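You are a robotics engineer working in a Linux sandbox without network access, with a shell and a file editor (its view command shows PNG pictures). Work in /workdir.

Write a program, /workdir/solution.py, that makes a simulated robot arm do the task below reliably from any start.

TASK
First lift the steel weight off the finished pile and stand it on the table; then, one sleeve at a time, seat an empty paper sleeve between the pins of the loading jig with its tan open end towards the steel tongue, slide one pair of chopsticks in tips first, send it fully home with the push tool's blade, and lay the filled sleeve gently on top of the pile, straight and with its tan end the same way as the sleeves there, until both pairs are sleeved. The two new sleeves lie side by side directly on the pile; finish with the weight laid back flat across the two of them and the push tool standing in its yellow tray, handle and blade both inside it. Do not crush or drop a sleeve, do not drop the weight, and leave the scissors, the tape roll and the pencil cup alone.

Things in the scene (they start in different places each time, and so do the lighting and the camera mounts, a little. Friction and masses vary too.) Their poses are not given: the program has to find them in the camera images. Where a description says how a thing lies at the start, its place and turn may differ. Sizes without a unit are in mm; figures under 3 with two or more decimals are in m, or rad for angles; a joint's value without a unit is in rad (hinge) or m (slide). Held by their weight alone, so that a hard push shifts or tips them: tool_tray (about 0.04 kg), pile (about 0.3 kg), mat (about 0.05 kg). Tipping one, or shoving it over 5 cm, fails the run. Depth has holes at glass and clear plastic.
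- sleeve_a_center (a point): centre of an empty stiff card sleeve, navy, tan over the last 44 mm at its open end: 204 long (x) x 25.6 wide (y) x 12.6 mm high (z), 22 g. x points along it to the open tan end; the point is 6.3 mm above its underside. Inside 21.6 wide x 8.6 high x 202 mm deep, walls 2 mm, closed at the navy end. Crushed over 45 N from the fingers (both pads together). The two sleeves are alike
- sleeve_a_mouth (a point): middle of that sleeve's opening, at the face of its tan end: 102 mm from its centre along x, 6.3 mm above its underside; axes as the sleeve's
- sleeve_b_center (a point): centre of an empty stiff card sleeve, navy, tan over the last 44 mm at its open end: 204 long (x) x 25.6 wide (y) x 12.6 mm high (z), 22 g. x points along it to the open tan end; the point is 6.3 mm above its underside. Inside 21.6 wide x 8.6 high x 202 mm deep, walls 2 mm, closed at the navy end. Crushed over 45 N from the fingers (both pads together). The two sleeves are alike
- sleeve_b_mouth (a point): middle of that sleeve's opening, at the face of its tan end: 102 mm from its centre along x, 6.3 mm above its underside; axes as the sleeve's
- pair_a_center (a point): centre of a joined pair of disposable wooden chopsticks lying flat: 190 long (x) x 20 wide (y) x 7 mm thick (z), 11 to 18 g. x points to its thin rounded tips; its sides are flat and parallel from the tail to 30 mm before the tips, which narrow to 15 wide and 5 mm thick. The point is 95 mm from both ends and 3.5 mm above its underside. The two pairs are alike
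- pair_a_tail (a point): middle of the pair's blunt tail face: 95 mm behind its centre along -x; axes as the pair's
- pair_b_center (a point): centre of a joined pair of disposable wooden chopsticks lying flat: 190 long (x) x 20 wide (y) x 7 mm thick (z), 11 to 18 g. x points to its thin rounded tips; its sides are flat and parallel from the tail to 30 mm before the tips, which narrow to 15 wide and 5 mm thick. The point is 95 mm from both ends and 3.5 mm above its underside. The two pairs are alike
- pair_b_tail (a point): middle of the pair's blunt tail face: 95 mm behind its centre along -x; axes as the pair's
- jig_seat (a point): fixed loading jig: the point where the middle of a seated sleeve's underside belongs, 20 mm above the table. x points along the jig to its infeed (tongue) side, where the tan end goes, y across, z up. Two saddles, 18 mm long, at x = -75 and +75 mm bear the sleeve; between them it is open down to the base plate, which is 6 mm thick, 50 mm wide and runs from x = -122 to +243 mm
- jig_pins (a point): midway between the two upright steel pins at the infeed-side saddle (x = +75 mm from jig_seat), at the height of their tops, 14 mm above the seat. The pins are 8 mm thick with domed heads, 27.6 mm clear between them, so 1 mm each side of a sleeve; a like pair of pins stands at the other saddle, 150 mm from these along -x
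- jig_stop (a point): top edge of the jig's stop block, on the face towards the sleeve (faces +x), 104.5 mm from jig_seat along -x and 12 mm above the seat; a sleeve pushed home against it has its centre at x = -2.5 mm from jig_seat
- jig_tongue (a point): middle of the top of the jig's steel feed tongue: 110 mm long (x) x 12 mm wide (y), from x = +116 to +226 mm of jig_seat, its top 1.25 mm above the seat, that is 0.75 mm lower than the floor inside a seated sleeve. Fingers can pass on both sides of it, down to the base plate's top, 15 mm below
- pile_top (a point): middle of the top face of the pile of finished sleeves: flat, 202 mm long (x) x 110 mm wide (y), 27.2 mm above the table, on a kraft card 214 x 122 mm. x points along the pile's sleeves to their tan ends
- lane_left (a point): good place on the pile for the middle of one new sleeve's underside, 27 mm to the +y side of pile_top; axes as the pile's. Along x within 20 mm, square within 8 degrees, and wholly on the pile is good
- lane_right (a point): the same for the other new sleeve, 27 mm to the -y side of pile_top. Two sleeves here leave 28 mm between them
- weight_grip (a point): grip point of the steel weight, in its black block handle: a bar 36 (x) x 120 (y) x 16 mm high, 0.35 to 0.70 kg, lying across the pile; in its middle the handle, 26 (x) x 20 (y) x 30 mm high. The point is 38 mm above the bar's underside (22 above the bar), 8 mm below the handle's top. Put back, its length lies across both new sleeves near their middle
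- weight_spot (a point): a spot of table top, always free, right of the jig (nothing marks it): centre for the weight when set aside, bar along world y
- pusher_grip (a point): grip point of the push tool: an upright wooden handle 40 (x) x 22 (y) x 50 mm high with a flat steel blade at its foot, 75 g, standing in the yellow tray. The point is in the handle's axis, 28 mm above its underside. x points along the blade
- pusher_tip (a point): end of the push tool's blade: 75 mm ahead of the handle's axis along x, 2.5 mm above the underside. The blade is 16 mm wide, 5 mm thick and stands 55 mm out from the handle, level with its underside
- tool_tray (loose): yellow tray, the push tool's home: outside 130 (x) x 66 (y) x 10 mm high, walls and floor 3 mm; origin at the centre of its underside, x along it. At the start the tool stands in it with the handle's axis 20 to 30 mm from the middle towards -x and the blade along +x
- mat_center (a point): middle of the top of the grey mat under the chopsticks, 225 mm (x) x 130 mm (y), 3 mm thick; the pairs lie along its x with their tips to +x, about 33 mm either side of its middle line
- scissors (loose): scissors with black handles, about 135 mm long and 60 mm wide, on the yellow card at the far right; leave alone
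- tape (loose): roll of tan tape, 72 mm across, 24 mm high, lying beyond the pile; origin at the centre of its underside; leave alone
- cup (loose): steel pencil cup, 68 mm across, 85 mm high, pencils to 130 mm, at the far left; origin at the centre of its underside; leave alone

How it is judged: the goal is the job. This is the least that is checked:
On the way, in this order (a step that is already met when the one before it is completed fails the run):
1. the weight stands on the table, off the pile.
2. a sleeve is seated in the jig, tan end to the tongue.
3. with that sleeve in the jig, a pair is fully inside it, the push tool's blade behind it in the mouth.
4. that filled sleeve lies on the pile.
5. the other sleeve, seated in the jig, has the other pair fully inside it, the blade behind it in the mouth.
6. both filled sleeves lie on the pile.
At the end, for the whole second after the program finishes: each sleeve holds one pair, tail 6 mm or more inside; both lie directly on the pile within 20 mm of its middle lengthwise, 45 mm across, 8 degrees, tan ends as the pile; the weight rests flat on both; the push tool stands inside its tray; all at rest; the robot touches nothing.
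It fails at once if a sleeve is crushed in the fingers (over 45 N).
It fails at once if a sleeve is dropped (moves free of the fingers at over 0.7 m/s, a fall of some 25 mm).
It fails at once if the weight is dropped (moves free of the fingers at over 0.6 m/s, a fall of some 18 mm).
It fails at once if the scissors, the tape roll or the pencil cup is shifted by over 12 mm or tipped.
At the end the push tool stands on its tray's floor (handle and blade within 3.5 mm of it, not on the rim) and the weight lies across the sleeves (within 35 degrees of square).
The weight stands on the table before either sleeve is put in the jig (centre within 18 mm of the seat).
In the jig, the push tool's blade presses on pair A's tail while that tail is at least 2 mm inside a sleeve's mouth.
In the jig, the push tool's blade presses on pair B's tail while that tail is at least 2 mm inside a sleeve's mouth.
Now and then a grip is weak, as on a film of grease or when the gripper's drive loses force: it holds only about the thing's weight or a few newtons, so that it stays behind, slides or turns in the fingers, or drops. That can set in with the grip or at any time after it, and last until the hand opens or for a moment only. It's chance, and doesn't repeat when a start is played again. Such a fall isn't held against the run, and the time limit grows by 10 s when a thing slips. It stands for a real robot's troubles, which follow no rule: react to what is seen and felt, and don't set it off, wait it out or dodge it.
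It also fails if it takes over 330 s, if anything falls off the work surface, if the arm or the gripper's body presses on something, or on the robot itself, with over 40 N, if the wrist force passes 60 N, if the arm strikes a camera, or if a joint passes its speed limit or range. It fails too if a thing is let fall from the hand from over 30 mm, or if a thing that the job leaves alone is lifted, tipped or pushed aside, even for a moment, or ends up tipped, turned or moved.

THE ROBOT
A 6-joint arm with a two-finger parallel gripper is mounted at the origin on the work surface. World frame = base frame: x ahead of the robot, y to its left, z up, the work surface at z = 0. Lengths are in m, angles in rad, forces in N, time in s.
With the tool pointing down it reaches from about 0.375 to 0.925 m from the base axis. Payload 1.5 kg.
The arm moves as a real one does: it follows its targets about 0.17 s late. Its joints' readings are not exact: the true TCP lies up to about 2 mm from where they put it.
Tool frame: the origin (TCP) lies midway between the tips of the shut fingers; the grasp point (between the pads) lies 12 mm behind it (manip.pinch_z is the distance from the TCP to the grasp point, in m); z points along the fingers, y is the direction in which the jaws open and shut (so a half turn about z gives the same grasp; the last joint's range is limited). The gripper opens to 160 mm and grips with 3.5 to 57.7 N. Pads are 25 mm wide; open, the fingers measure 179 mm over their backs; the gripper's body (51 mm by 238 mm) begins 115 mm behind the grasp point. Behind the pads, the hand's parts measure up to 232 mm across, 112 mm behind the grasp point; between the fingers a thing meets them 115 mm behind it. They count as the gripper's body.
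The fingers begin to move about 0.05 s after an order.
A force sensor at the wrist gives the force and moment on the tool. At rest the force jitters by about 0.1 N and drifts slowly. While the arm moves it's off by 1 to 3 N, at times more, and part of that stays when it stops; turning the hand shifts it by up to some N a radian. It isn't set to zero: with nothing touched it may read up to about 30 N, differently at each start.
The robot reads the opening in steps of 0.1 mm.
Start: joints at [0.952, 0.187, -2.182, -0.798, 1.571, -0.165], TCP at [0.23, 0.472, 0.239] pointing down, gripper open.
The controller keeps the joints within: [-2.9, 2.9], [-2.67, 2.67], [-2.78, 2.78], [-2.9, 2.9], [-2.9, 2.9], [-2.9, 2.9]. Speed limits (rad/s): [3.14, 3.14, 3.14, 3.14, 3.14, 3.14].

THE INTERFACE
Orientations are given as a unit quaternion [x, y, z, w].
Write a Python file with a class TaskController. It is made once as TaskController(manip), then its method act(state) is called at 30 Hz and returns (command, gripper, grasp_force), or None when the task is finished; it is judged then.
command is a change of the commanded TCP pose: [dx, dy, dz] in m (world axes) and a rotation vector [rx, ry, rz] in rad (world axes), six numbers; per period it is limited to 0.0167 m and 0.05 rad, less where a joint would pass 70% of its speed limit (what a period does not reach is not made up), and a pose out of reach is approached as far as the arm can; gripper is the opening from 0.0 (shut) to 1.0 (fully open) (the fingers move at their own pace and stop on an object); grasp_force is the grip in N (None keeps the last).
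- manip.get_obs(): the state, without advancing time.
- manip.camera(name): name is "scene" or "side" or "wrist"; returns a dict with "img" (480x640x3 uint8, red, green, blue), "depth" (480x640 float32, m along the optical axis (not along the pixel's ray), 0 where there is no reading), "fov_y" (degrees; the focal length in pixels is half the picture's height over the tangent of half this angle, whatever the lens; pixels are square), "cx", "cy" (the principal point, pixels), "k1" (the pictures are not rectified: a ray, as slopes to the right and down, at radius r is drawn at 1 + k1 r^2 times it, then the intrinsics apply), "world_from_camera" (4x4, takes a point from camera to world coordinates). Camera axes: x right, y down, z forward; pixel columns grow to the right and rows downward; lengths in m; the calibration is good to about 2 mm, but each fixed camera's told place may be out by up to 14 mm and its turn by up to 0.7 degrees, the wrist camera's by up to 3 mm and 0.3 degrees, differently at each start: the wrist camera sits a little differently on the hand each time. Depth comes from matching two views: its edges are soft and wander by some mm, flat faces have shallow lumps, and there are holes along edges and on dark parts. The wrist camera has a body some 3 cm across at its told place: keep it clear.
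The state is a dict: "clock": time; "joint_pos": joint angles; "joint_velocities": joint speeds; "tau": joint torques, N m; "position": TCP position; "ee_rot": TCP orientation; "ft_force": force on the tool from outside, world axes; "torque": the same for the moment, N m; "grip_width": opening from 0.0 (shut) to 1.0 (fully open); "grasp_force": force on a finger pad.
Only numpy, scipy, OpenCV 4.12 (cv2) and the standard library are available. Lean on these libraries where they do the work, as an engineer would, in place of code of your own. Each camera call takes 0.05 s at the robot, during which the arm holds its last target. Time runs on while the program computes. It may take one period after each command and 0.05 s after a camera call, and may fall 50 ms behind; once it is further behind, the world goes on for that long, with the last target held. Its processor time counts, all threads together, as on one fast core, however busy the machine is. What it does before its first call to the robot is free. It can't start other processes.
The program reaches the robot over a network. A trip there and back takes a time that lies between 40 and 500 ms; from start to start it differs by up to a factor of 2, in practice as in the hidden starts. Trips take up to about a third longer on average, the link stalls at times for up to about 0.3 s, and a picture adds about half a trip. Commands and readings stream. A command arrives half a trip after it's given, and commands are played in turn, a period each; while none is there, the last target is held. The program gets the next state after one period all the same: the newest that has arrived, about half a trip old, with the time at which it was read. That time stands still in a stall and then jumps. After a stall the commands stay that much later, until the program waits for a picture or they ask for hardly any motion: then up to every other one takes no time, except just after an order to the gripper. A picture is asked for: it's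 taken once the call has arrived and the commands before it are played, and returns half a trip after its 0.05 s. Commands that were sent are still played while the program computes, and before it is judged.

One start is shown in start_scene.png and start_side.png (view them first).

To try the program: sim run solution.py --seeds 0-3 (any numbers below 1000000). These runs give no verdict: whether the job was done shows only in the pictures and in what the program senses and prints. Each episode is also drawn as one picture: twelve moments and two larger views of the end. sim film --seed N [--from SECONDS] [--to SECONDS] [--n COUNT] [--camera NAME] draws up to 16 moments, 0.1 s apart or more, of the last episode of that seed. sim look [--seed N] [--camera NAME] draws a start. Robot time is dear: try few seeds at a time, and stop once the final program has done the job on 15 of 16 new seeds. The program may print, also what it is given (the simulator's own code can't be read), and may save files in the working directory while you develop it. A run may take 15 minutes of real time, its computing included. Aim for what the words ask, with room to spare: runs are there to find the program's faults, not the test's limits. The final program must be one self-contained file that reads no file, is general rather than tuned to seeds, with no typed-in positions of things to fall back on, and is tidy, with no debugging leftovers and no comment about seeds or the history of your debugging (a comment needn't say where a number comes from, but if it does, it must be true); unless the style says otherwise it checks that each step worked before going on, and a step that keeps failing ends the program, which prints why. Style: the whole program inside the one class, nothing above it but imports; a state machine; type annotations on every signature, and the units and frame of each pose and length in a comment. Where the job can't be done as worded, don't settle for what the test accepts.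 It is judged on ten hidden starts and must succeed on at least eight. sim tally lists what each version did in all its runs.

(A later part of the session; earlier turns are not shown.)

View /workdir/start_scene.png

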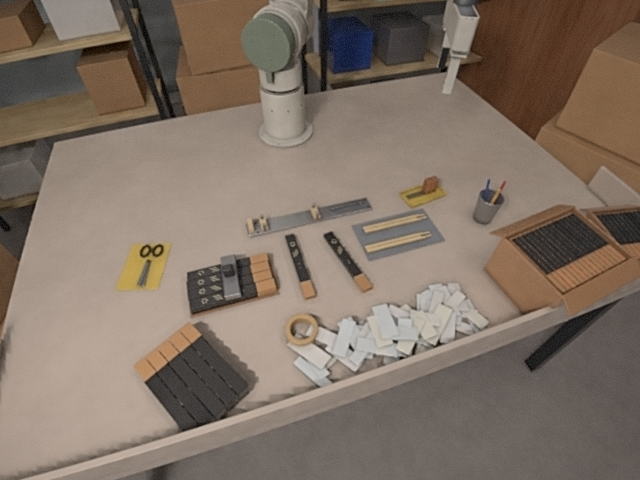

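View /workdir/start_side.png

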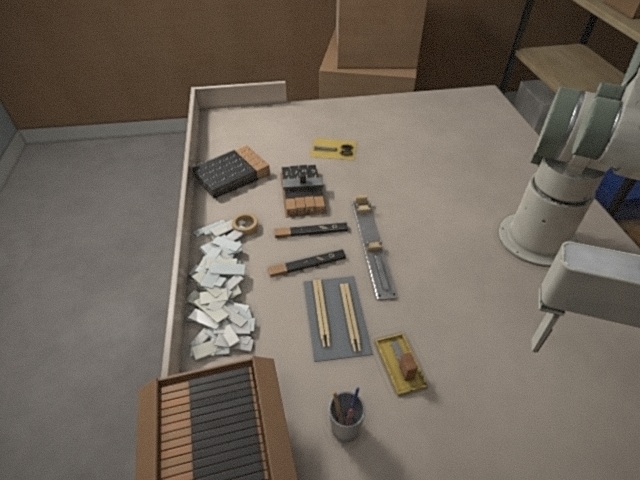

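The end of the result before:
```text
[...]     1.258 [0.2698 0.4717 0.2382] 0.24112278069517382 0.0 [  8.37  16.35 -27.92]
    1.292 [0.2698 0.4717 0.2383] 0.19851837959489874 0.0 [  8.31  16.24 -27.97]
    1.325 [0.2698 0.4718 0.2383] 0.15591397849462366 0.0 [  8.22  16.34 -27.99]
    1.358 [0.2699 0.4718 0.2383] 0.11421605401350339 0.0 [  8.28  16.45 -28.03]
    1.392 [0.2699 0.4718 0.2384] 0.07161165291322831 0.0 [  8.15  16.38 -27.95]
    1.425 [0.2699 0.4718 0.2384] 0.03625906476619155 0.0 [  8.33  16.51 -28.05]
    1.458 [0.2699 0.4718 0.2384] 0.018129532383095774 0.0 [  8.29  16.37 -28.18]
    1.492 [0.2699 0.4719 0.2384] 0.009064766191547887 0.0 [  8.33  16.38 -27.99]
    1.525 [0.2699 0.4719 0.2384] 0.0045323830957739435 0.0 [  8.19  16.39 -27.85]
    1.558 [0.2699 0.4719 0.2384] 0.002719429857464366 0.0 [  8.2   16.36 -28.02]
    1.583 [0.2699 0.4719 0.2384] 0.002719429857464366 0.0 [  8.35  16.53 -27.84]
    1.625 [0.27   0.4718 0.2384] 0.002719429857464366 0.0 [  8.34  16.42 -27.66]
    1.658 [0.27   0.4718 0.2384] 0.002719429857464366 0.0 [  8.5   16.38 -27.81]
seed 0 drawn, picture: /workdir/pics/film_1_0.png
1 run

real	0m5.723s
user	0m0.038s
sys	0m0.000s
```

```bash
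cd /workdir; cat > dev/probe1.py <<'E'
import numpy as np, pickle, time, os
from scipy.spatial.transform import Rotation as R
class TaskController:
    def __init__(s, manip):
        s.m=manip; s.g=None; s.p=np.array([0.23,0.472,0.239]); s.yaw=1.117; s.w=1.0; s.f=10; s.log=[]; s.out={}
    def step(s,dp=np.zeros(3),dy=0):
        s.p=s.p+dp; s.yaw+=dy
        yield (np.r_[dp,0,0,dy],s.w,s.f)
        s.log.append(dict(s.st,cp=s.p.copy(),cy=s.yaw))
    def wait(s,t):
        for i in range(int(t*30)): yield from s.step()
    def move(s,p,yaw=None,v=0.25):
        yaw=s.yaw if yaw is None else yaw
        d=np.array(p)-s.p; dy=yaw-s.yaw
        n=int(30*max(np.linalg.norm(d)/v*1.5,abs(dy)/1.2*1.5,0.4))
        u=np.linspace(0,1,n+1); u=np.diff(3*u**2-2*u**3)
        for k in u: yield from s.step(d*k,dy*k)
    def snap(s,name,cam='wrist'):
        c=s.m.camera(cam); c['st']=s.m.get_obs(); s.out[name]=c
    def run(s):
        s.snap('scene','scene'); s.snap('side','side'); s.snap('w0')
        for nm,p,y in [('s1',(0.53,0.25,0.25),0),('s2',(0.53,-0.1,0.25),0),('c1',(0.6,-0.2,0.12),np.pi/2),('c2',(0.6,0.0,0.10),0),('c3',(0.47,0.0,0.09),np.pi/2),('c4',(0.47,0.1,0.09),-np.pi/2),('c5',(0.62,0.22,0.09),np.pi/2),('c6',(0.48,0.33,0.14),-np.pi/2)]:
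            yield from s.move(p,y); yield from s.wait(1.5); s.snap(nm)
        yield from s.move((0.42,-0.25,0.14),0)
        for w in (0.5,0.25,0.0):
            s.w=w; yield from s.wait(1.0); s.snap('g%d'%(w*100))
        yield from s.move((0.42,-0.25,0.006),0); yield from s.wait(1.5)
        f0=s.st['ft_force'][2]
        for i in range(24):
            yield from s.step(np.array([0,0,-0.0005])); yield from s.wait(0.7)
            f=s.st['ft_force'][2]-f0
            print(s.p[2].round(4),s.st['position'][2].round(5),f.round(2))
            if f>20: break
        yield from s.wait(1.0); print(s.st['position'][2].round(5),s.st['ft_force'][2]-f0)
        yield from s.move((0.42,-0.25,0.05),0)
        s.out['log']=s.log
        k=len([f for f in os.listdir('/workdir/dev/data') if f.startswith('p1_')])
        pickle.dump(s.out,open('/workdir/dev/data/p1_%d.pkl'%k,'wb'))
    def act(s,st):
        s.st=st
        if s.g is None: s.g=s.run()
        return next(s.g,None)
E
time sim run dev/probe1.py --seeds 1; ls dev/data
cat > dev/util.py <<'E'
import numpy as np, cv2, pickle
from scipy.spatial.transform import Rotation as R
def load(f): return pickle.load(open('/workdir/dev/data/'+f,'rb'))
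def mosaic(ims,fn='/workdir/m.png',cols=2):
    h=max(i.shape[0] for i in ims); w=max(i.shape[1] for i in ims)
    ims=[np.dstack([i]*3) if i.ndim==2 else i for i in ims]
    ims=[np.pad(i,((0,h-i.shape[0]),(0,w-i.shape[1]),(0,0))) for i in ims]
    while len(ims)%cols: ims.append(np.zeros_like(ims[0]))
    cv2.imwrite(fn,np.vstack([np.hstack(ims[i:i+cols]) for i in range(0,len(ims),cols)])[...,::-1].astype(np.uint8))
def cloud(c):
    f=240/np.tan(np.radians(c['fov_y'])/2)
    u,v=np.meshgrid(np.arange(640),np.arange(480))
    x=(u-c['cx'])/f;y=(v-c['cy'])/f
    a,b=x,y
    for i in range(8):
        k=1+c['k1']*(a*a+b*b);a=x/k;b=y/k
    P=np.dstack([a,b,np.ones_like(a)])*c['depth'][...,None]
    T=c['world_from_camera']; W=P@T[:3,:3].T+T[:3,3]; W[c['depth']<=0]=np.nan
    return W
def proj(c,P):
    f=240/np.tan(np.radians(c['fov_y'])/2);T=c['world_from_camera']
    Q=(P-T[:3,3])@T[:3,:3]; a=Q[...,:2]/Q[...,2:]; k=1+c['k1']*(a*a).sum(-1,keepdims=True)
    return a*k*f+[c['cx'],c['cy']]
def hmap(c,lo=-0.005,hi=0.04):
    z=cloud(c)[...,2]; im=cv2.applyColorMap(np.nan_to_num(np.clip((z-lo)/(hi-lo),0,1)*255).astype(np.uint8),cv2.COLORMAP_TURBO)[...,::-1].copy(); im[np.isnan(z)]=0
    return im
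E
```

```text
seed 1: ran (57.09 s, 0.05 s of it while the program computed)
  peaks (forces smoothed over 0.04 s; joint_speed as a share of its limit): {'wrist_N': 26.05, 'joint_speed': 0.46}
  printed:
    0.0055 0.00495 0.04
    0.005 0.0045 0.11
    0.0045 0.00401 0.33
    0.004 0.00352 0.2
    0.0035 0.00301 0.38
    0.003 0.00251 0.39
    0.0025 0.00201 0.34
    0.002 0.00152 0.46
    0.0015 0.00102 0.57
    0.001 0.00051 0.6
    0.0005 0.00046 8.63
    0.0 0.00044 16.09
    -0.0005 0.00042 23.5
    0.00042 23.31056044439829
seed 1 drawn, picture: /workdir/pics/film_2_1.png
1 run
p0.pkl
p1_0.pkl

real	0m47.118s
user	0m0.031s
sys	0m0.007s
```

```bash
cd /workdir/dev; python3 -c "
from util import *
D=load('p1_0.pkl')
mosaic([D[k]['img'] for k in ['s1','s2','c1','c2','c3','c4']],'/workdir/m.png')
mosaic([D[k]['img'] for k in ['c5','c6','g50','g25','g0','scene']],'/workdir/m2.png')
mosaic([hmap(D[k]) for k in ['s1','s2','c1','c2','c3','c6']],'/workdir/m3.png')
np.set_printoptions(precision=4,suppress=True,linewidth=150)
for k in D:
  if k in('log','scene','side'):continue
  c=D[k];s=c['st'];Rt=R.from_quat(s['ee_rot']).as_matrix();T=c['world_from_camera']
  print(k,s['position'],Rt.T@(T[:3,3]-s['position']),R.from_matrix(Rt.T@T[:3,:3]).as_rotvec(),Rt[:,2],s['joint_pos'])
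L=D['log']
for l in L[:260:4]: print(round(l['clock'],2),(l['position']-l['cp'])*1000,l['cp'],l['ft_force'])
"
```

View /workdir/m.png

View /workdir/m2.png

View /workdir/m3.png

```text
w0 [0.2264 0.4666 0.2309] [ 0.0756 -0.0028 -0.1998] [-0.1901 -0.1909  1.5621] [-0.0115 -0.016  -0.9998] [ 0.9518  0.1925 -2.1897 -0.7917  1.5709 -0.1652]
s1 [0.5301 0.2499 0.2495] [ 0.0756 -0.0028 -0.1997] [-0.1902 -0.1912  1.562 ] [-0. -0. -1.] [ 0.2926  0.2897 -1.9917 -0.7106  1.5708  0.2926]
s2 [ 0.5302 -0.1001  0.2495] [ 0.0756 -0.0028 -0.1997] [-0.1903 -0.1912  1.562 ] [ 0.      0.0001 -1.    ] [-0.3474  0.1951 -2.1246 -0.7489  1.5709 -0.3474]
c1 [ 0.6002 -0.2002  0.1196] [ 0.0756 -0.0028 -0.1997] [-0.1903 -0.1912  1.562 ] [ 0.0001 -0.0001 -1.    ] [-0.4587  0.6272 -1.968  -1.0245  1.5707 -2.0296]
c2 [ 0.6002 -0.0001  0.0995] [ 0.0756 -0.0028 -0.1997] [-0.1903 -0.1912  1.562 ] [ 0.  0. -1.] [-0.1446  0.6333 -2.0803 -1.1428  1.5708 -0.1446]
c3 [ 0.4702 -0.0002  0.0895] [ 0.0756 -0.0028 -0.1997] [-0.1903 -0.1912  1.562 ] [ 0. -0. -1.] [-0.185   0.5552 -2.4842 -1.4686  1.5708 -1.7558]
c4 [0.4701 0.0999 0.0895] [ 0.0756 -0.0028 -0.1997] [-0.1903 -0.1912  1.562 ] [-0.0001  0.     -1.    ] [ 0.0287  0.5599 -2.4525 -1.4415  1.5708  1.5995]
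c5 [0.6201 0.2199 0.0895] [ 0.0756 -0.0028 -0.1997] [-0.1902 -0.1912  1.562 ] [-0. -0. -1.] [ 0.2093  0.7259 -1.893  -1.0481  1.5708 -1.3617]
c6 [0.4801 0.3299 0.1395] [ 0.0756 -0.0028 -0.1997] [-0.1903 -0.1912  1.562 ] [-0.  0. -1.] [ 0.4533  0.5128 -2.1177 -1.0597  1.5708  2.024 ]
g50 [ 0.4201 -0.2502  0.1395] [ 0.0756 -0.0028 -0.1997] [-0.1903 -0.1912  1.562 ] [-0. -0. -1.] [-0.7145  0.3908 -2.4003 -1.2204  1.5707 -0.7145]
g25 [ 0.4201 -0.2502  0.1395] [ 0.0756 -0.0028 -0.1997] [-0.1903 -0.1912  1.562 ] [-0. -0. -1.] [-0.7145  0.3908 -2.4003 -1.2203  1.5707 -0.7145]
g0 [ 0.4201 -0.2502  0.1395] [ 0.0756 -0.0028 -0.1997] [-0.1903 -0.1912  1.562 ] [-0. -0. -1.] [-0.7145  0.3908 -2.4003 -1.2203  1.5707 -0.7145]
0.46 [-3.808  -5.2488 -8.0812] [0.2302 0.4719 0.239 ] [  2.1363 -15.6645  -7.4777]
0.59 [-8.3798 -1.8818 -8.2636] [0.2348 0.4685 0.2392] [  2.3006 -15.5837  -7.4216]
0.72 [-17.0239   5.2576  -7.8045] [0.2448 0.4611 0.2395] [  1.5541 -15.648   -9.1836]
0.86 [-23.8884  14.5652  -4.2854] [0.2595 0.4502 0.2401] [  1.4181 -15.1218  -7.8279]
0.99 [-29.9524  21.9056  -2.0425] [0.2781 0.4364 0.2408] [  2.2451 -15.4779  -6.7537]
1.12 [-36.0705  26.5239  -2.0765] [0.2999 0.4202 0.2416] [  1.3096 -15.4399  -7.8403]
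1.26 [-40.7319  30.5256  -1.8939] [0.3241 0.4023 0.2425] [  1.9882 -14.5192  -7.6913]
1.39 [-44.2753  33.3012  -1.9189] [0.35   0.3832 0.2434] [  3.1737 -14.6214  -7.7209]
1.52 [-47.387   34.2467  -2.889 ] [0.3766 0.3635 0.2444] [  2.0691 -15.4639  -7.4436]
1.66 [-47.9414  35.1849  -1.9607] [0.4034 0.3437 0.2454] [  1.3974 -13.7764  -8.0479]
1.79 [-47.5722  34.7351  -2.0513] [0.4295 0.3243 0.2463] [  0.4449 -14.4695  -6.634 ]
1.93 [-45.7338  33.2823  -2.0697] [0.4542 0.3061 0.2472] [  3.0185 -15.9107  -6.8253]
2.06 [-42.506   30.764   -2.0606] [0.4767 0.2895 0.248 ] [  0.8154 -15.346   -7.1663]
2.19 [-37.8889  27.173   -2.0296] [0.4962 0.275  0.2488] [  3.3631 -13.8973  -8.2189]
2.33 [-31.8721  22.5164  -1.9675] [0.5119 0.2634 0.2493] [  2.5056 -15.6604  -6.7204]
2.46 [-24.3534  17.1809  -1.7321] [0.5232 0.255  0.2498] [  1.991  -15.9356  -7.4678]
2.59 [-15.4324  11.0332  -1.3379] [0.5292 0.2506 0.25  ] [  2.2328 -14.9029  -7.3635]
2.73 [-6.155   4.3009 -1.019 ] [0.53 0.25 0.25] [  2.3333 -16.7512  -6.9576]
2.86 [-1.4288  0.876  -0.7737] [0.53 0.25 0.25] [  2.2114 -15.6339  -7.7427]
2.99 [-0.58    0.3339 -0.6237] [0.53 0.25 0.25] [  1.388  -15.6587  -7.4156]
3.12 [-0.2872  0.2671 -0.453 ] [0.53 0.25 0.25] [  1.4695 -15.5918  -7.1833]
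3.26 [-0.0959  0.115  -0.4536] [0.53 0.25 0.25] [  1.7341 -15.4714  -7.3585]
3.39 [ 0.0228 -0.0221 -0.4849] [0.53 0.25 0.25] [  1.5497 -15.5368  -7.383 ]
3.52 [ 0.0936 -0.0985 -0.494 ] [0.53 0.25 0.25] [  1.5168 -15.5436  -7.2659]
3.66 [ 0.1269 -0.133  -0.4953] [0.53 0.25 0.25] [  1.5313 -15.5525  -7.5075]
3.79 [ 0.1405 -0.1441 -0.4953] [0.53 0.25 0.25] [  1.6153 -15.3426  -7.435 ]
3.92 [ 0.1443 -0.1466 -0.4968] [0.53 0.25 0.25] [  1.639  -15.5458  -7.3026]
4.06 [ 0.1453 -0.1456 -0.4942] [0.53 0.25 0.25] [  1.689  -15.3379  -7.3835]
4.35 [ 0.1468  0.1249 -0.4966] [0.53   0.2497 0.25  ] [  1.4136 -15.3042  -7.266 ]
4.48 [ 0.149   6.316  -0.4921] [0.53   0.2435 0.25  ] [  1.53   -15.3492  -7.344 ]
4.62 [ 0.6007 18.292  -0.5418] [0.53 0.23 0.25] [  2.0961 -14.7685  -6.9744]
4.75 [ 0.032  29.8279 -1.0905] [0.53   0.2103 0.25  ] [  2.0619 -14.7714  -7.0871]
4.88 [ 0.1792 39.6979 -0.6304] [0.53   0.1855 0.25  ] [  1.8017 -15.4017  -7.2514]
5.02 [ 0.3183 47.5881 -0.3513] [0.53   0.1567 0.25  ] [  1.2694 -16.0054  -6.4271]
5.15 [ 0.4052 53.5986 -0.2222] [0.53   0.1252 0.25  ] [  1.8401 -15.8159  -6.9204]
5.28 [ 0.4912 57.6826 -0.061 ] [0.53   0.0919 0.25  ] [  1.062  -16.1773  -8.1142]
5.42 [ 0.5393 59.7361  0.0684] [0.53   0.0581 0.25  ] [  1.5421 -15.829   -8.7336]
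5.55 [ 0.5476 59.7503  0.1624] [0.53   0.0248 0.25  ] [  2.891  -15.9417  -6.5303]
5.68 [ 0.5269 57.71    0.2268] [ 0.53   -0.0067  0.25  ] [  1.8549 -15.2313  -8.4346]
5.82 [ 0.4668 53.6173  0.2526] [ 0.53   -0.0355  0.25  ] [  0.8515 -15.4958  -8.238 ]
5.95 [ 0.3182 47.4584  0.2571] [ 0.53   -0.0603  0.25  ] [  0.8216 -15.636   -8.0348]
6.08 [-0.3543 39.3963  0.2825] [ 0.53 -0.08  0.25] [  2.8025 -16.5443  -6.974 ]
6.22 [-0.0575 28.9856  0.6534] [ 0.53   -0.0935  0.25  ] [  1.493  -15.0032  -6.0155]
6.35 [-0.0614 16.9559  0.2584] [ 0.53   -0.0997  0.25  ] [  1.1245 -16.1744  -7.9249]
6.48 [ 0.0411  5.6148 -0.2404] [ 0.53 -0.1   0.25] [  1.8326 -16.3994  -7.9709]
6.62 [ 0.0807  1.2034 -0.4706] [ 0.53 -0.1   0.25] [  1.6914 -15.6665  -7.6025]
6.75 [ 0.1272  0.6006 -0.4763] [ 0.53 -0.1   0.25] [  1.8409 -15.4022  -7.2696]
6.88 [ 0.1862  0.4188 -0.4458] [ 0.53 -0.1   0.25] [  1.8223 -15.2929  -7.3413]
7.02 [ 0.1821  0.2052 -0.4666] [ 0.53 -0.1   0.25] [  1.9163 -15.4387  -7.2189]
7.15 [ 0.1633  0.0334 -0.4898] [ 0.53 -0.1   0.25] [  1.8123 -15.4021  -7.2242]
7.28 [ 0.158  -0.0649 -0.4917] [ 0.53 -0.1   0.25] [  1.8865 -15.5714  -7.3456]
7.42 [ 0.1562 -0.109  -0.488 ] [ 0.53 -0.1   0.25] [  1.6203 -15.5857  -7.388 ]
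7.55 [ 0.153  -0.1229 -0.4932] [ 0.53 -0.1   0.25] [  1.7508 -15.5402  -7.3154]
7.68 [ 0.1555 -0.1265 -0.492 ] [ 0.53 -0.1   0.25] [  1.7372 -15.617   -7.209 ]
7.82 [ 0.1537 -0.1286 -0.4921] [ 0.53 -0.1   0.25] [  1.7217 -15.5459  -7.1625]
8.11 [-0.0863  0.221  -0.0367] [ 0.5302 -0.1003  0.2495] [  1.7763 -15.5738  -7.3724]
8.24 [-1.9143  2.8611  3.3677] [ 0.5321 -0.103   0.2461] [  1.5266 -15.4036  -7.2874]
8.38 [-4.845   6.8936  8.3556] [ 0.5355 -0.1079  0.2397] [  1.3891 -15.4138  -6.2902]
8.51 [-7.1751 10.4164 13.2275] [ 0.5403 -0.1147  0.2309] [  1.7624 -15.4916  -7.2594]
8.64 [-9.3052 13.452  17.0583] [ 0.546  -0.1229  0.2202] [  1.1248 -15.2785  -7.0618]
8.78 [-10.9183  15.7712  19.9728] [ 0.5526 -0.1322  0.2081] [  2.1787 -15.7871  -7.2634]
8.91 [-12.0404  17.3742  21.9205] [ 0.5596 -0.1423  0.1951] [  0.4218 -15.9981  -8.5462]
9.04 [-12.6692  18.2564  22.9172] [ 0.5668 -0.1526  0.1816] [  2.4961 -16.209   -7.9274]
9.18 [-12.8083  18.4231  22.9595] [ 0.574  -0.1628  0.1684] [  2.6368 -15.1716  -7.3093]
9.31 [-12.4683  17.8764  22.0476] [ 0.5808 -0.1725  0.1557] [  2.7556 -15.4162  -7.6588]
```

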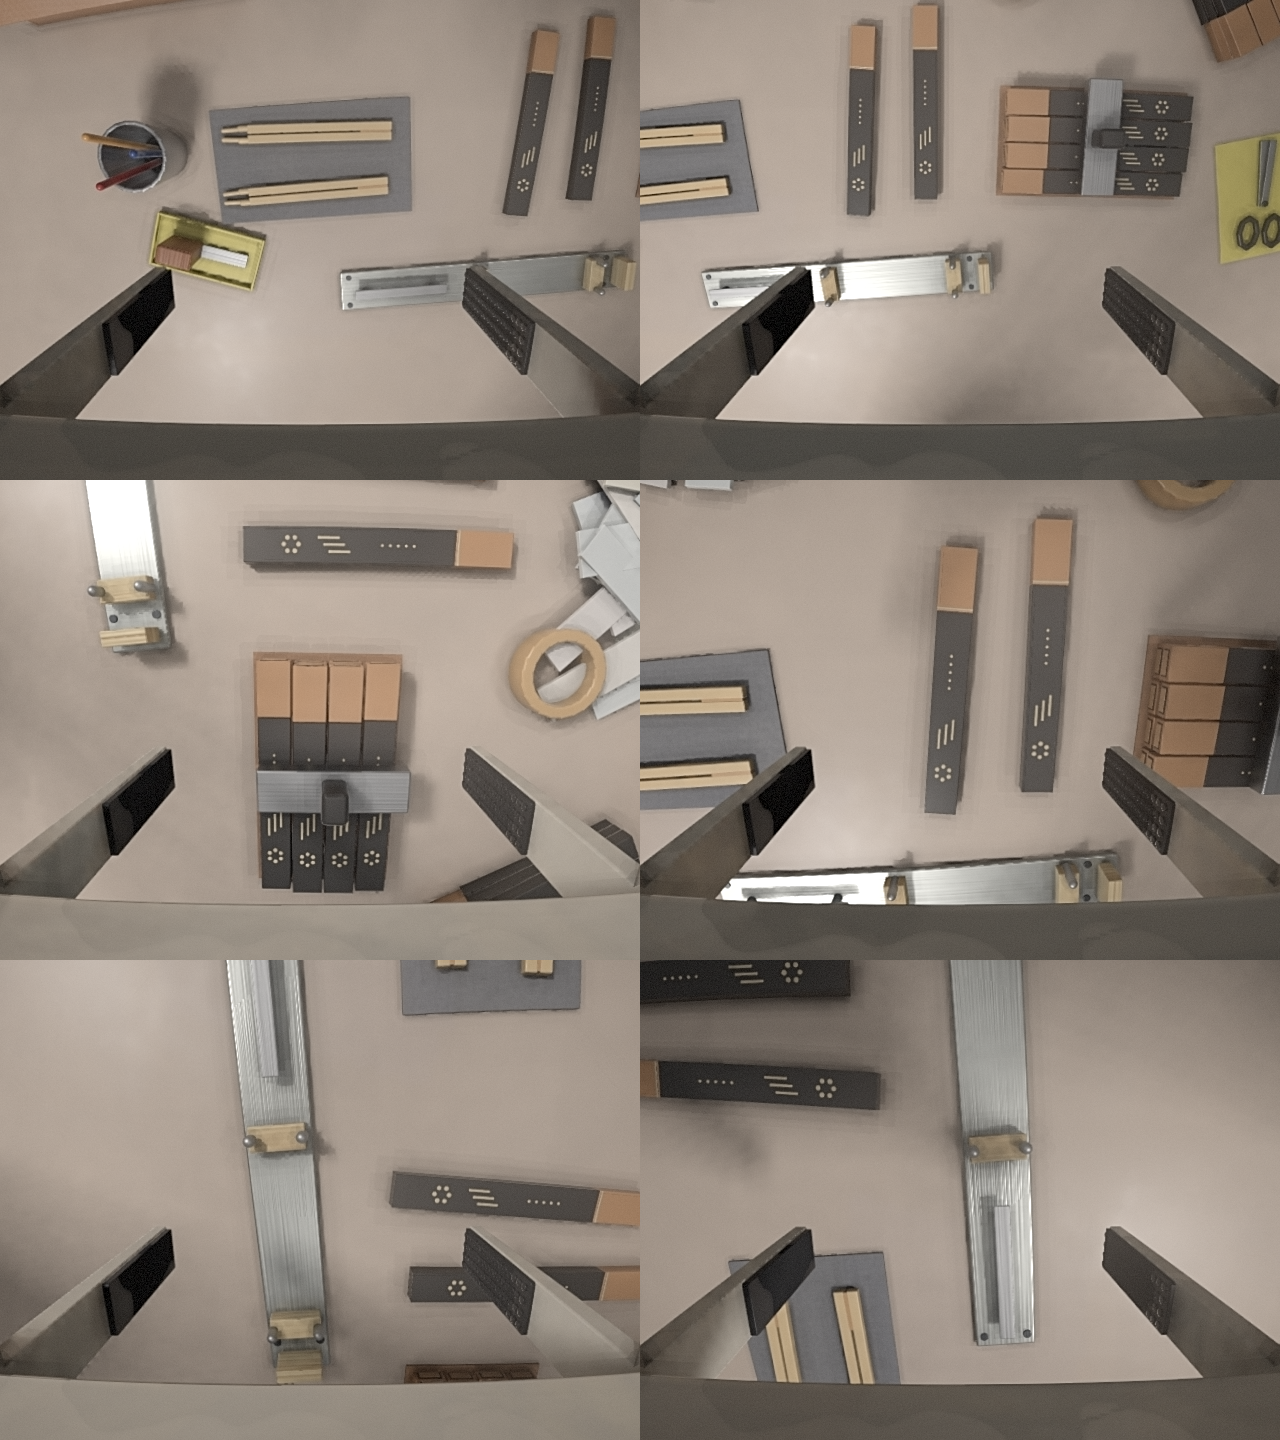

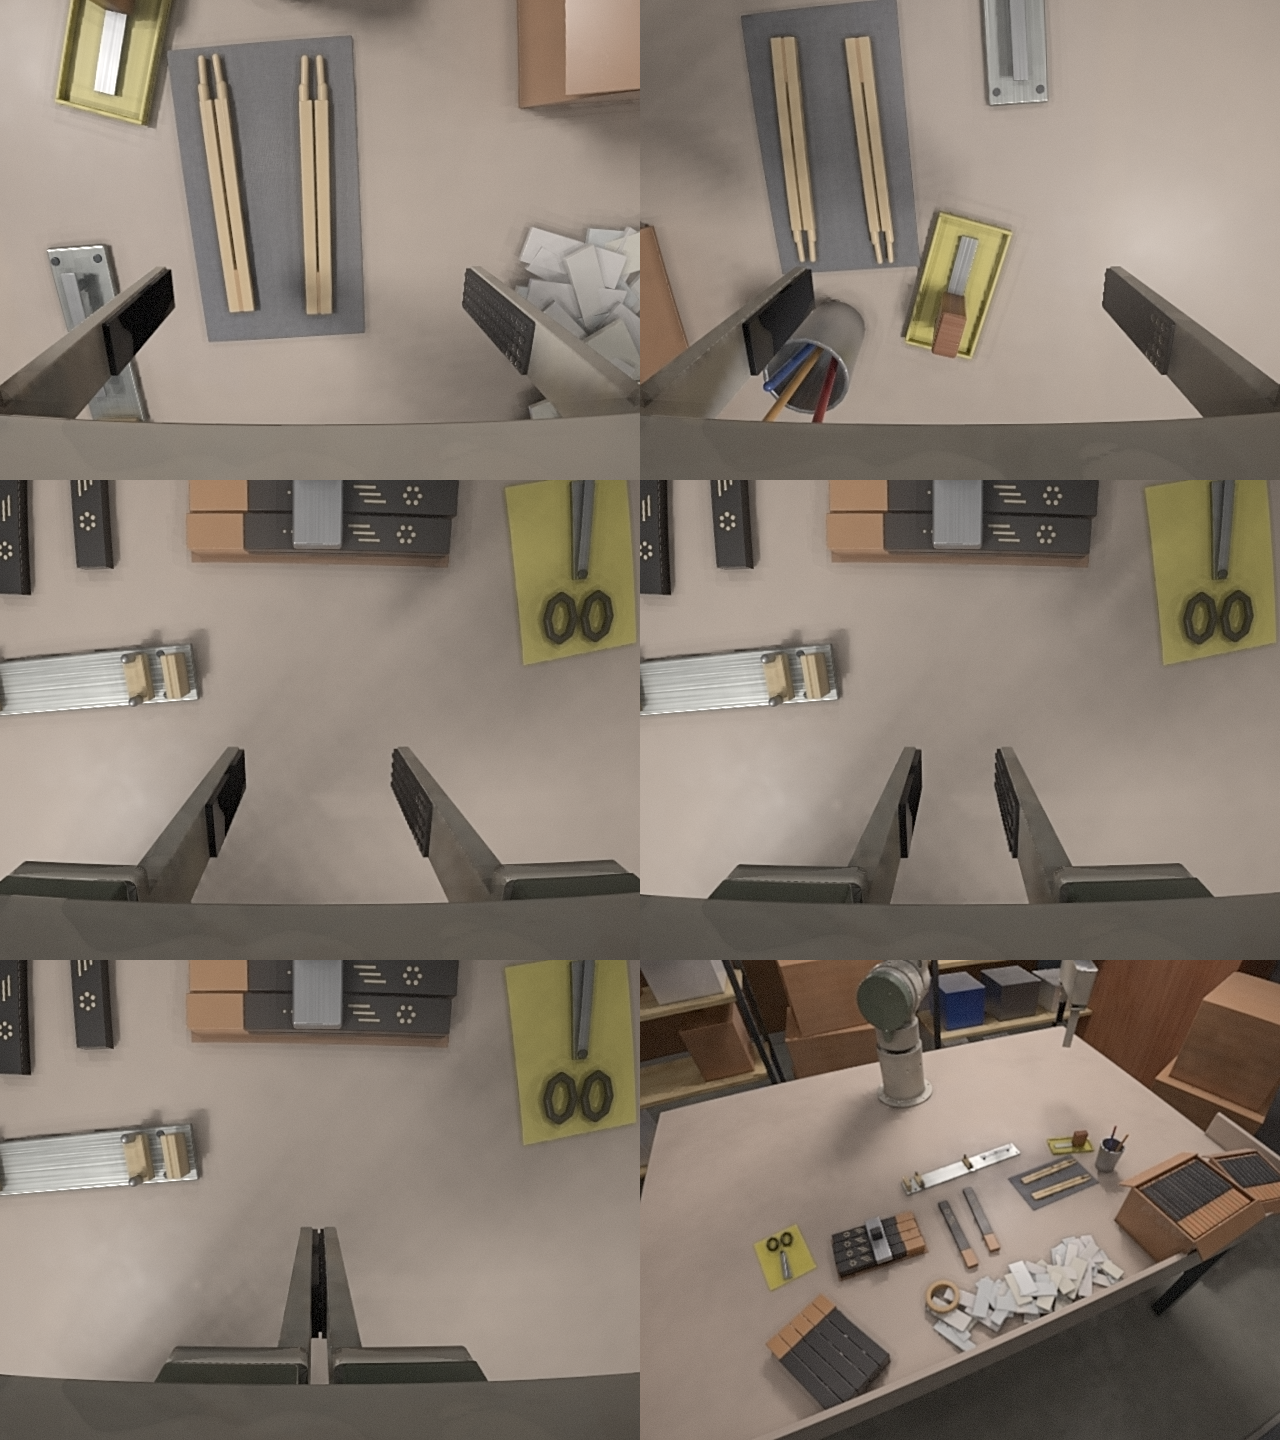

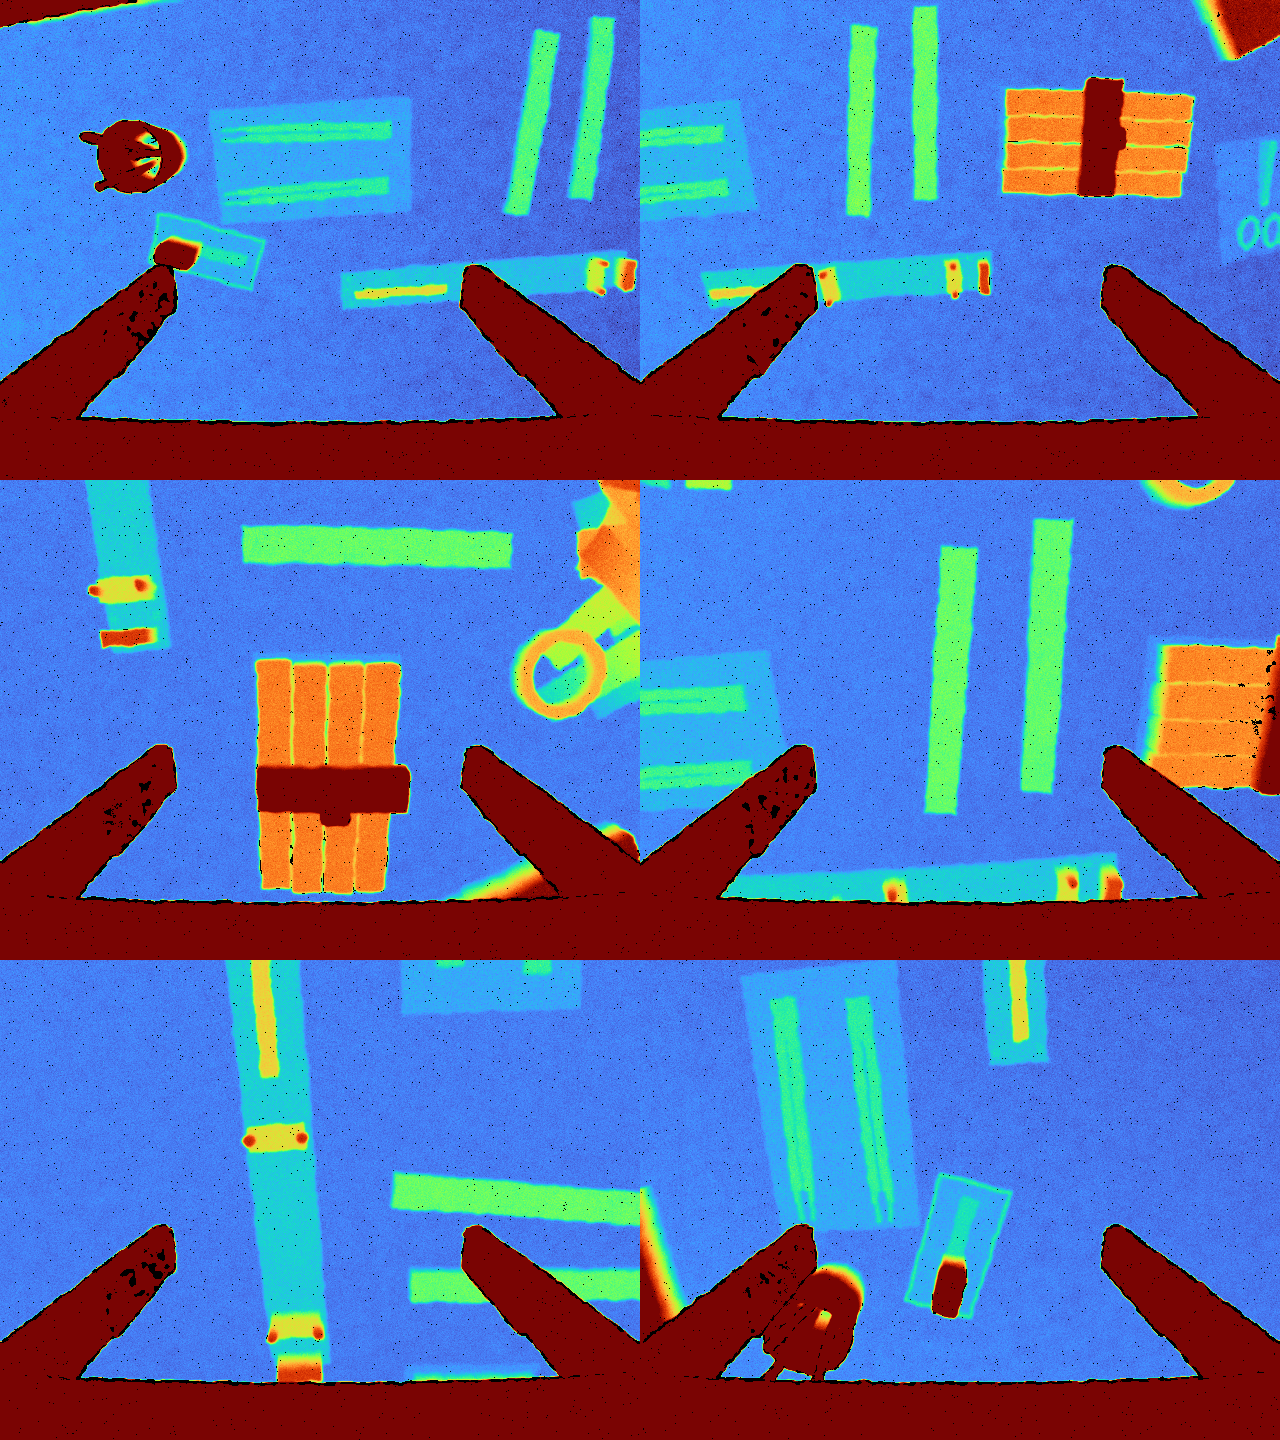

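```bash
cd /workdir/dev; cat > a1.py <<'E'
from util import *
np.set_printoptions(precision=3,suppress=True,linewidth=170)
D=load('p1_0.pkl')
for k in D:
  if k in('log',):continue
  c=D[k];W=cloud(c)[::3,::3].reshape(-1,3);W=W[np.abs(W[:,2])<0.02]
  s=c['st'];Rt=R.from_quat(s['ee_rot']).as_matrix()
  A=np.c_[W[:,:2]-s['position'][:2],np.ones(len(W))];p=np.array([0,0,np.median(W[:,2])])
  for t in(.005,.003,.002,.0015,.0015):
    m=np.abs(W[:,2]-A@p)<t;p=np.linalg.lstsq(A[m],W[m,2],rcond=None)[0]
  print(k,'slope mrad',p[:2]*1000,'in tool',Rt[:2,:2].T@p[:2]*1000,'z',p[2]*1000,'rms',(W[m,2]-A[m]@p).std()*1000)
ims=[]
for k in('g0','g25'):
  c=D[k];s=c['st'];Rt=R.from_quat(s['ee_rot']).as_matrix()
  Q=((cloud(c)-s['position'])@Rt).reshape(-1,3)*1000;col=c['img'].reshape(-1,3)
  m=(Q[:,2]<20)&(Q[:,2]>-130);Q=Q[m];col=col[m]
  for a in (0,1):
    im=np.full((800,500,3),255,np.uint8)
    u=(Q[:,a]*5+250).astype(int);v=(Q[:,2]*5+650).astype(int);ok=(u>=0)&(u<500)&(v>=0)&(v<800)
    im[v[ok],u[ok]]=col[ok]; im[650]=(255,0,0); im[:,250]=(255,0,0)
    ims.append(im)
mosaic(ims,cols=4)
z=lambda im,x,y,w,h,s=5:cv2.resize(im[y:y+h,x:x+w],None,fx=s,fy=s,interpolation=cv2.INTER_NEAREST)
mosaic([z(D['c5']['img'],180,40,170,100),z(hmap(D['c5'],0,0.015),180,40,170,100),z(D['c3']['img'],200,100,170,100),z(hmap(D['c3']),200,100,170,100),z(D['g0']['img'],240,250,170,100),z(hmap(D['g0'],0.13,0.2),240,250,170,100)],'/workdir/m2.png')
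E
python3 a1.py
```

View /workdir/m.png

View /workdir/m2.png

```text
scene slope mrad [2.32 5.92] in tool [ 6.337 -0.51 ] z -2.8874162561702827 rms 0.8330253647512785
side slope mrad [-3.624 -1.85 ] in tool [-3.251 -2.446] z -7.507321901829181 rms 0.8412276587643147
w0 slope mrad [-2.905  2.145] in tool [ 0.654 -3.551] z 1.855691575970573 rms 0.7049398306560567
s1 slope mrad [-0.091  4.017] in tool [-0.091 -4.017] z 1.8623239879150781 rms 0.7129588553887601
s2 slope mrad [1.091 3.258] in tool [ 1.091 -3.258] z 1.8721492650127403 rms 0.715712986196354
c1 slope mrad [0.193 0.269] in tool [0.269 0.193] z 1.906600217059843 rms 0.6622162362069411
c2 slope mrad [0.519 3.632] in tool [ 0.519 -3.632] z 1.9227685431648243 rms 0.6540348391263371
c3 slope mrad [-0.13   0.899] in tool [ 0.899 -0.13 ] z 1.9238131703376145 rms 0.6440143217527586
c4 slope mrad [3.15  2.992] in tool [-2.992 -3.15 ] z 1.9088683277058993 rms 0.6492891182999129
c5 slope mrad [-1.155  1.577] in tool [ 1.577 -1.155] z 1.9434784420718207 rms 0.6495062921337597
c6 slope mrad [2.227 3.14 ] in tool [-3.14  -2.227] z 1.9099168199576406 rms 0.6709708732861872
g50 slope mrad [2.481 1.981] in tool [ 2.481 -1.981] z 1.965482250484478 rms 0.6862881374771567
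g25 slope mrad [2.508 2.103] in tool [ 2.508 -2.103] z 1.9623055176457866 rms 0.6917641573900164
g0 slope mrad [2.327 2.17 ] in tool [ 2.327 -2.17 ] z 1.9456280966968076 rms 0.6848126308618842
```

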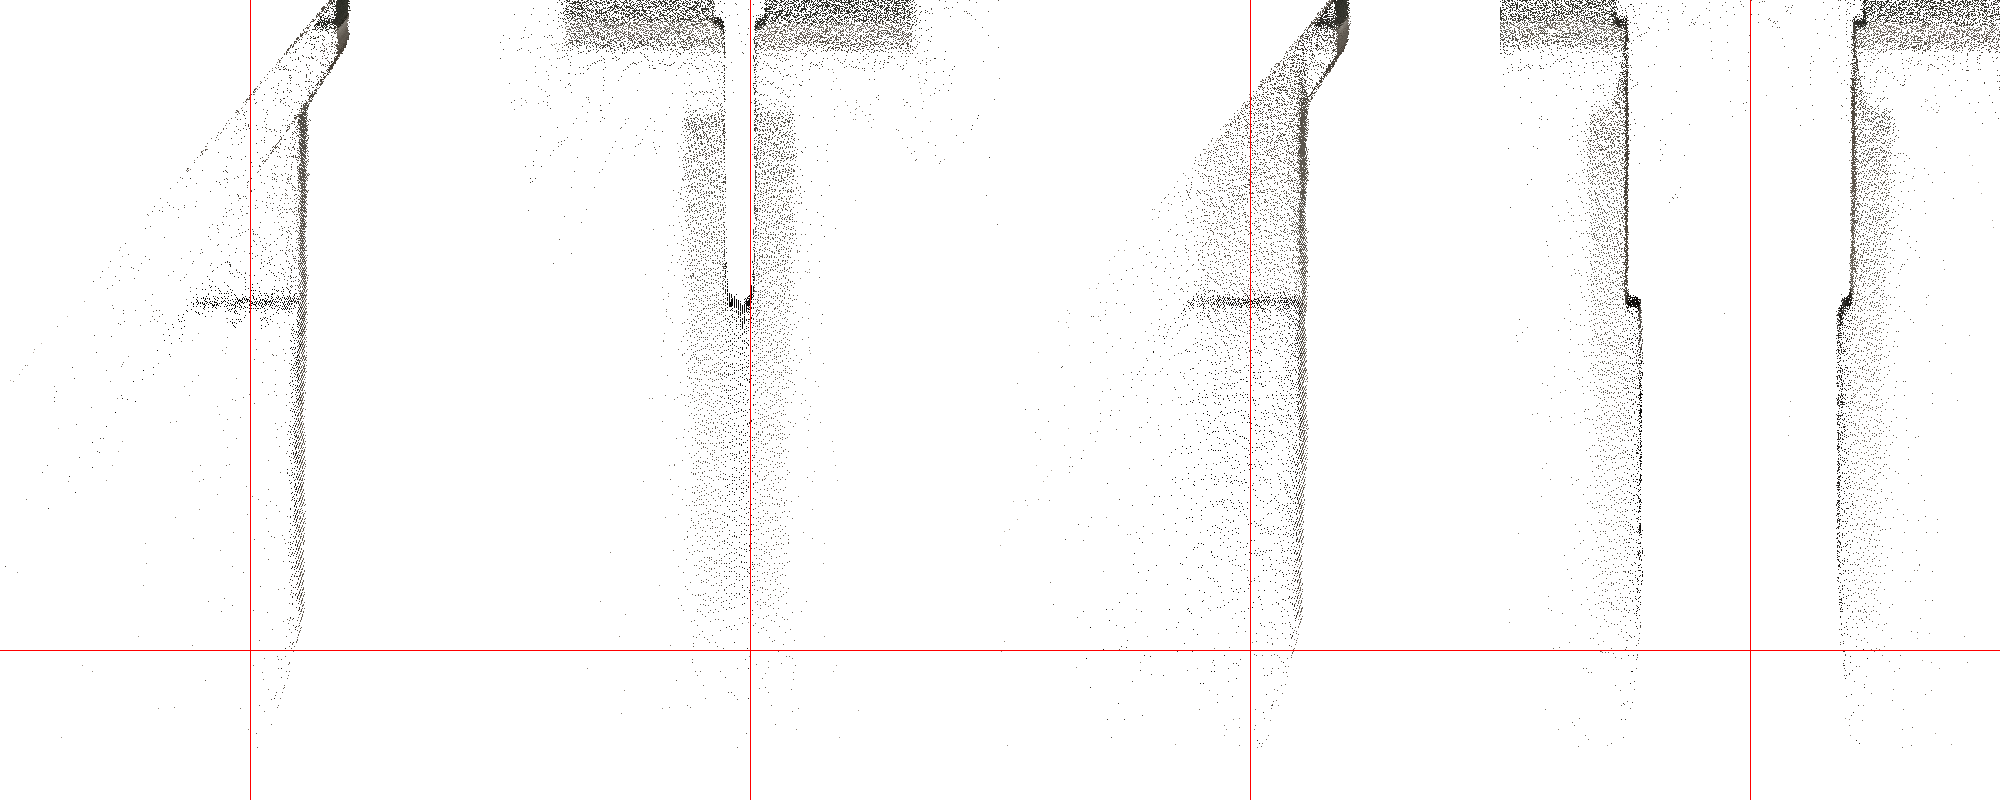

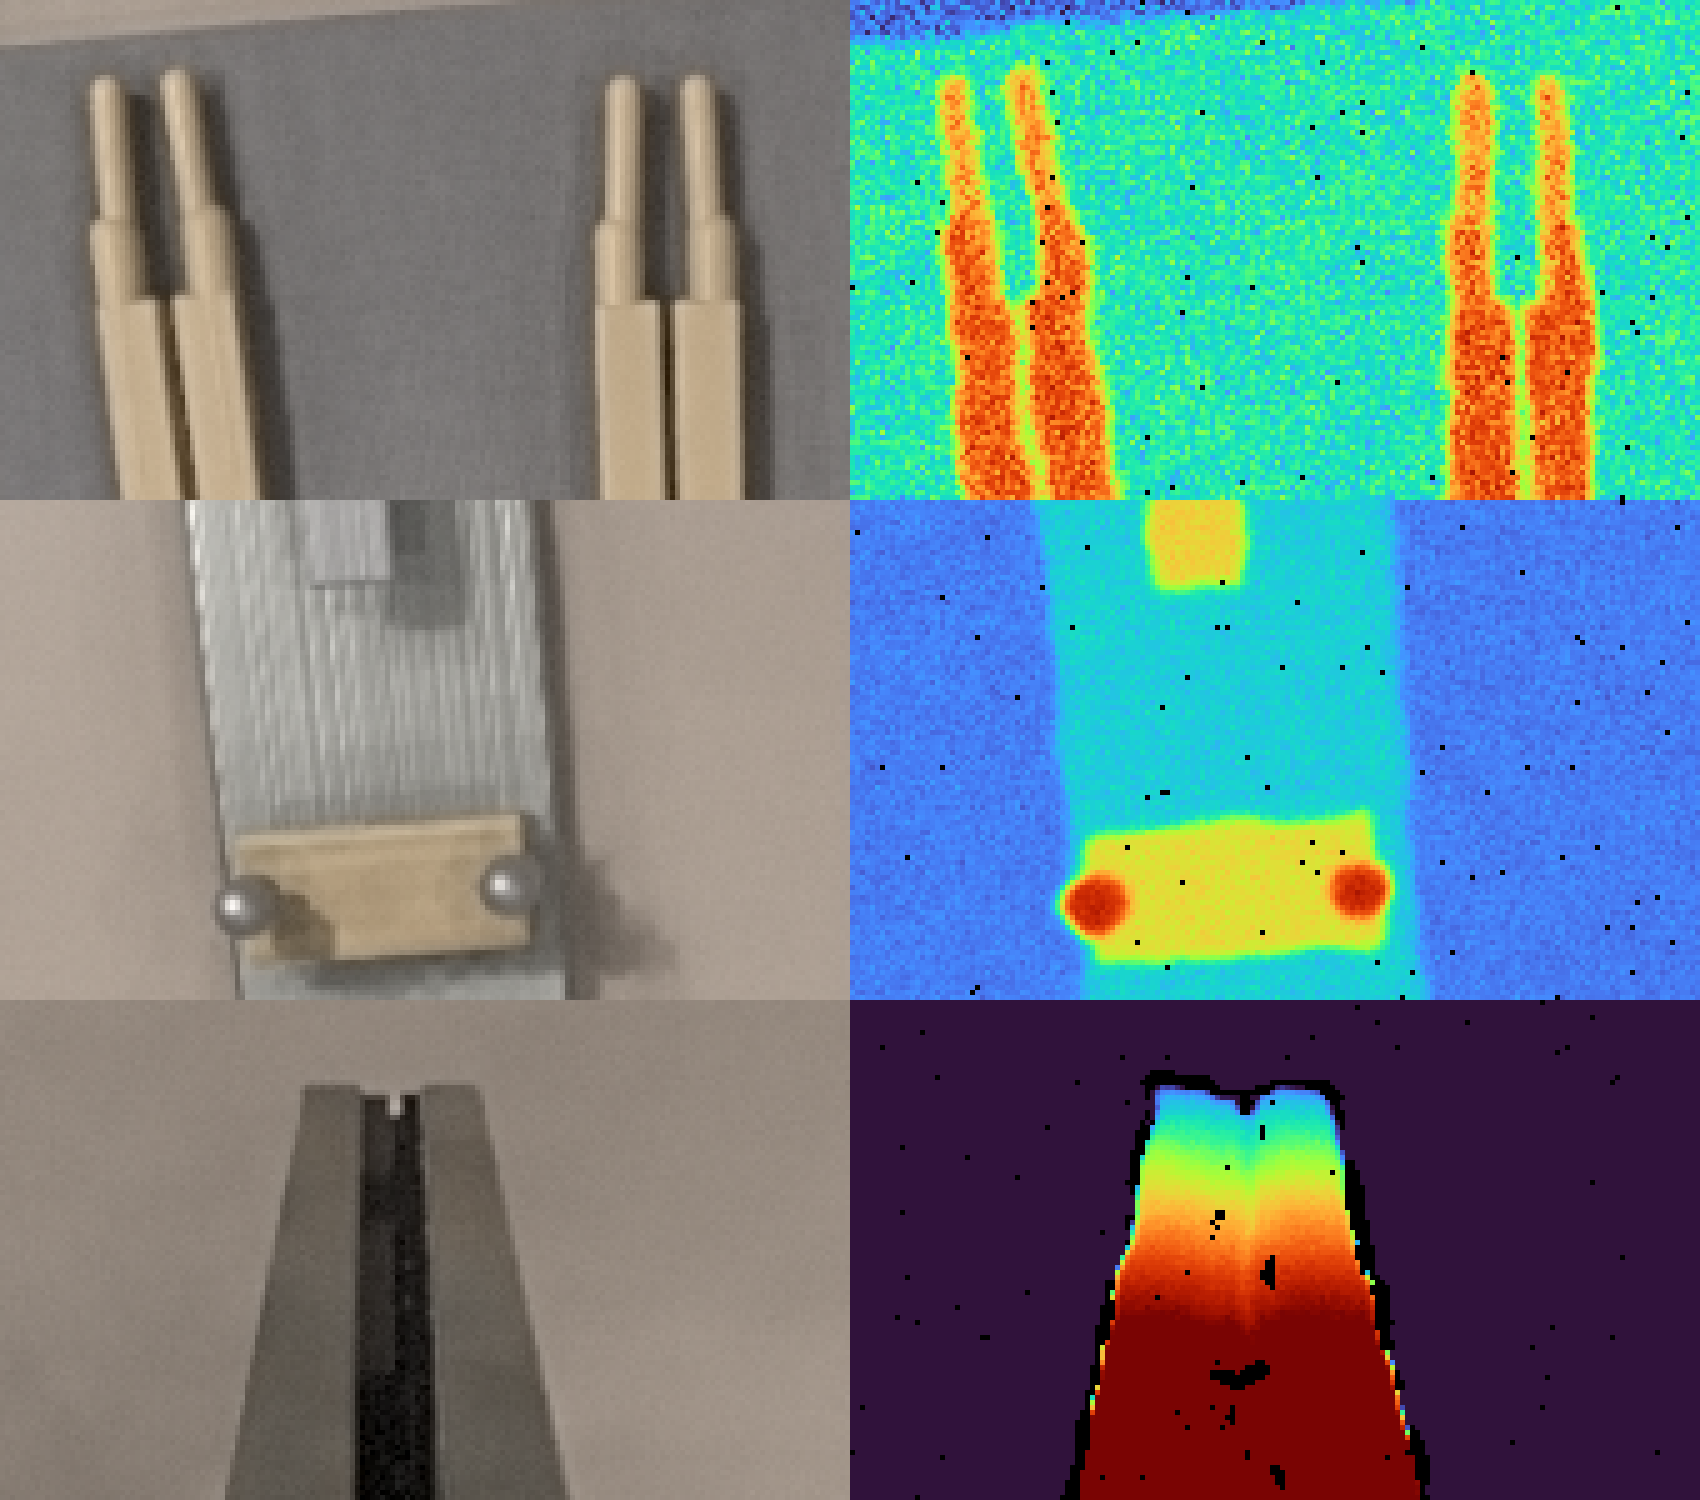

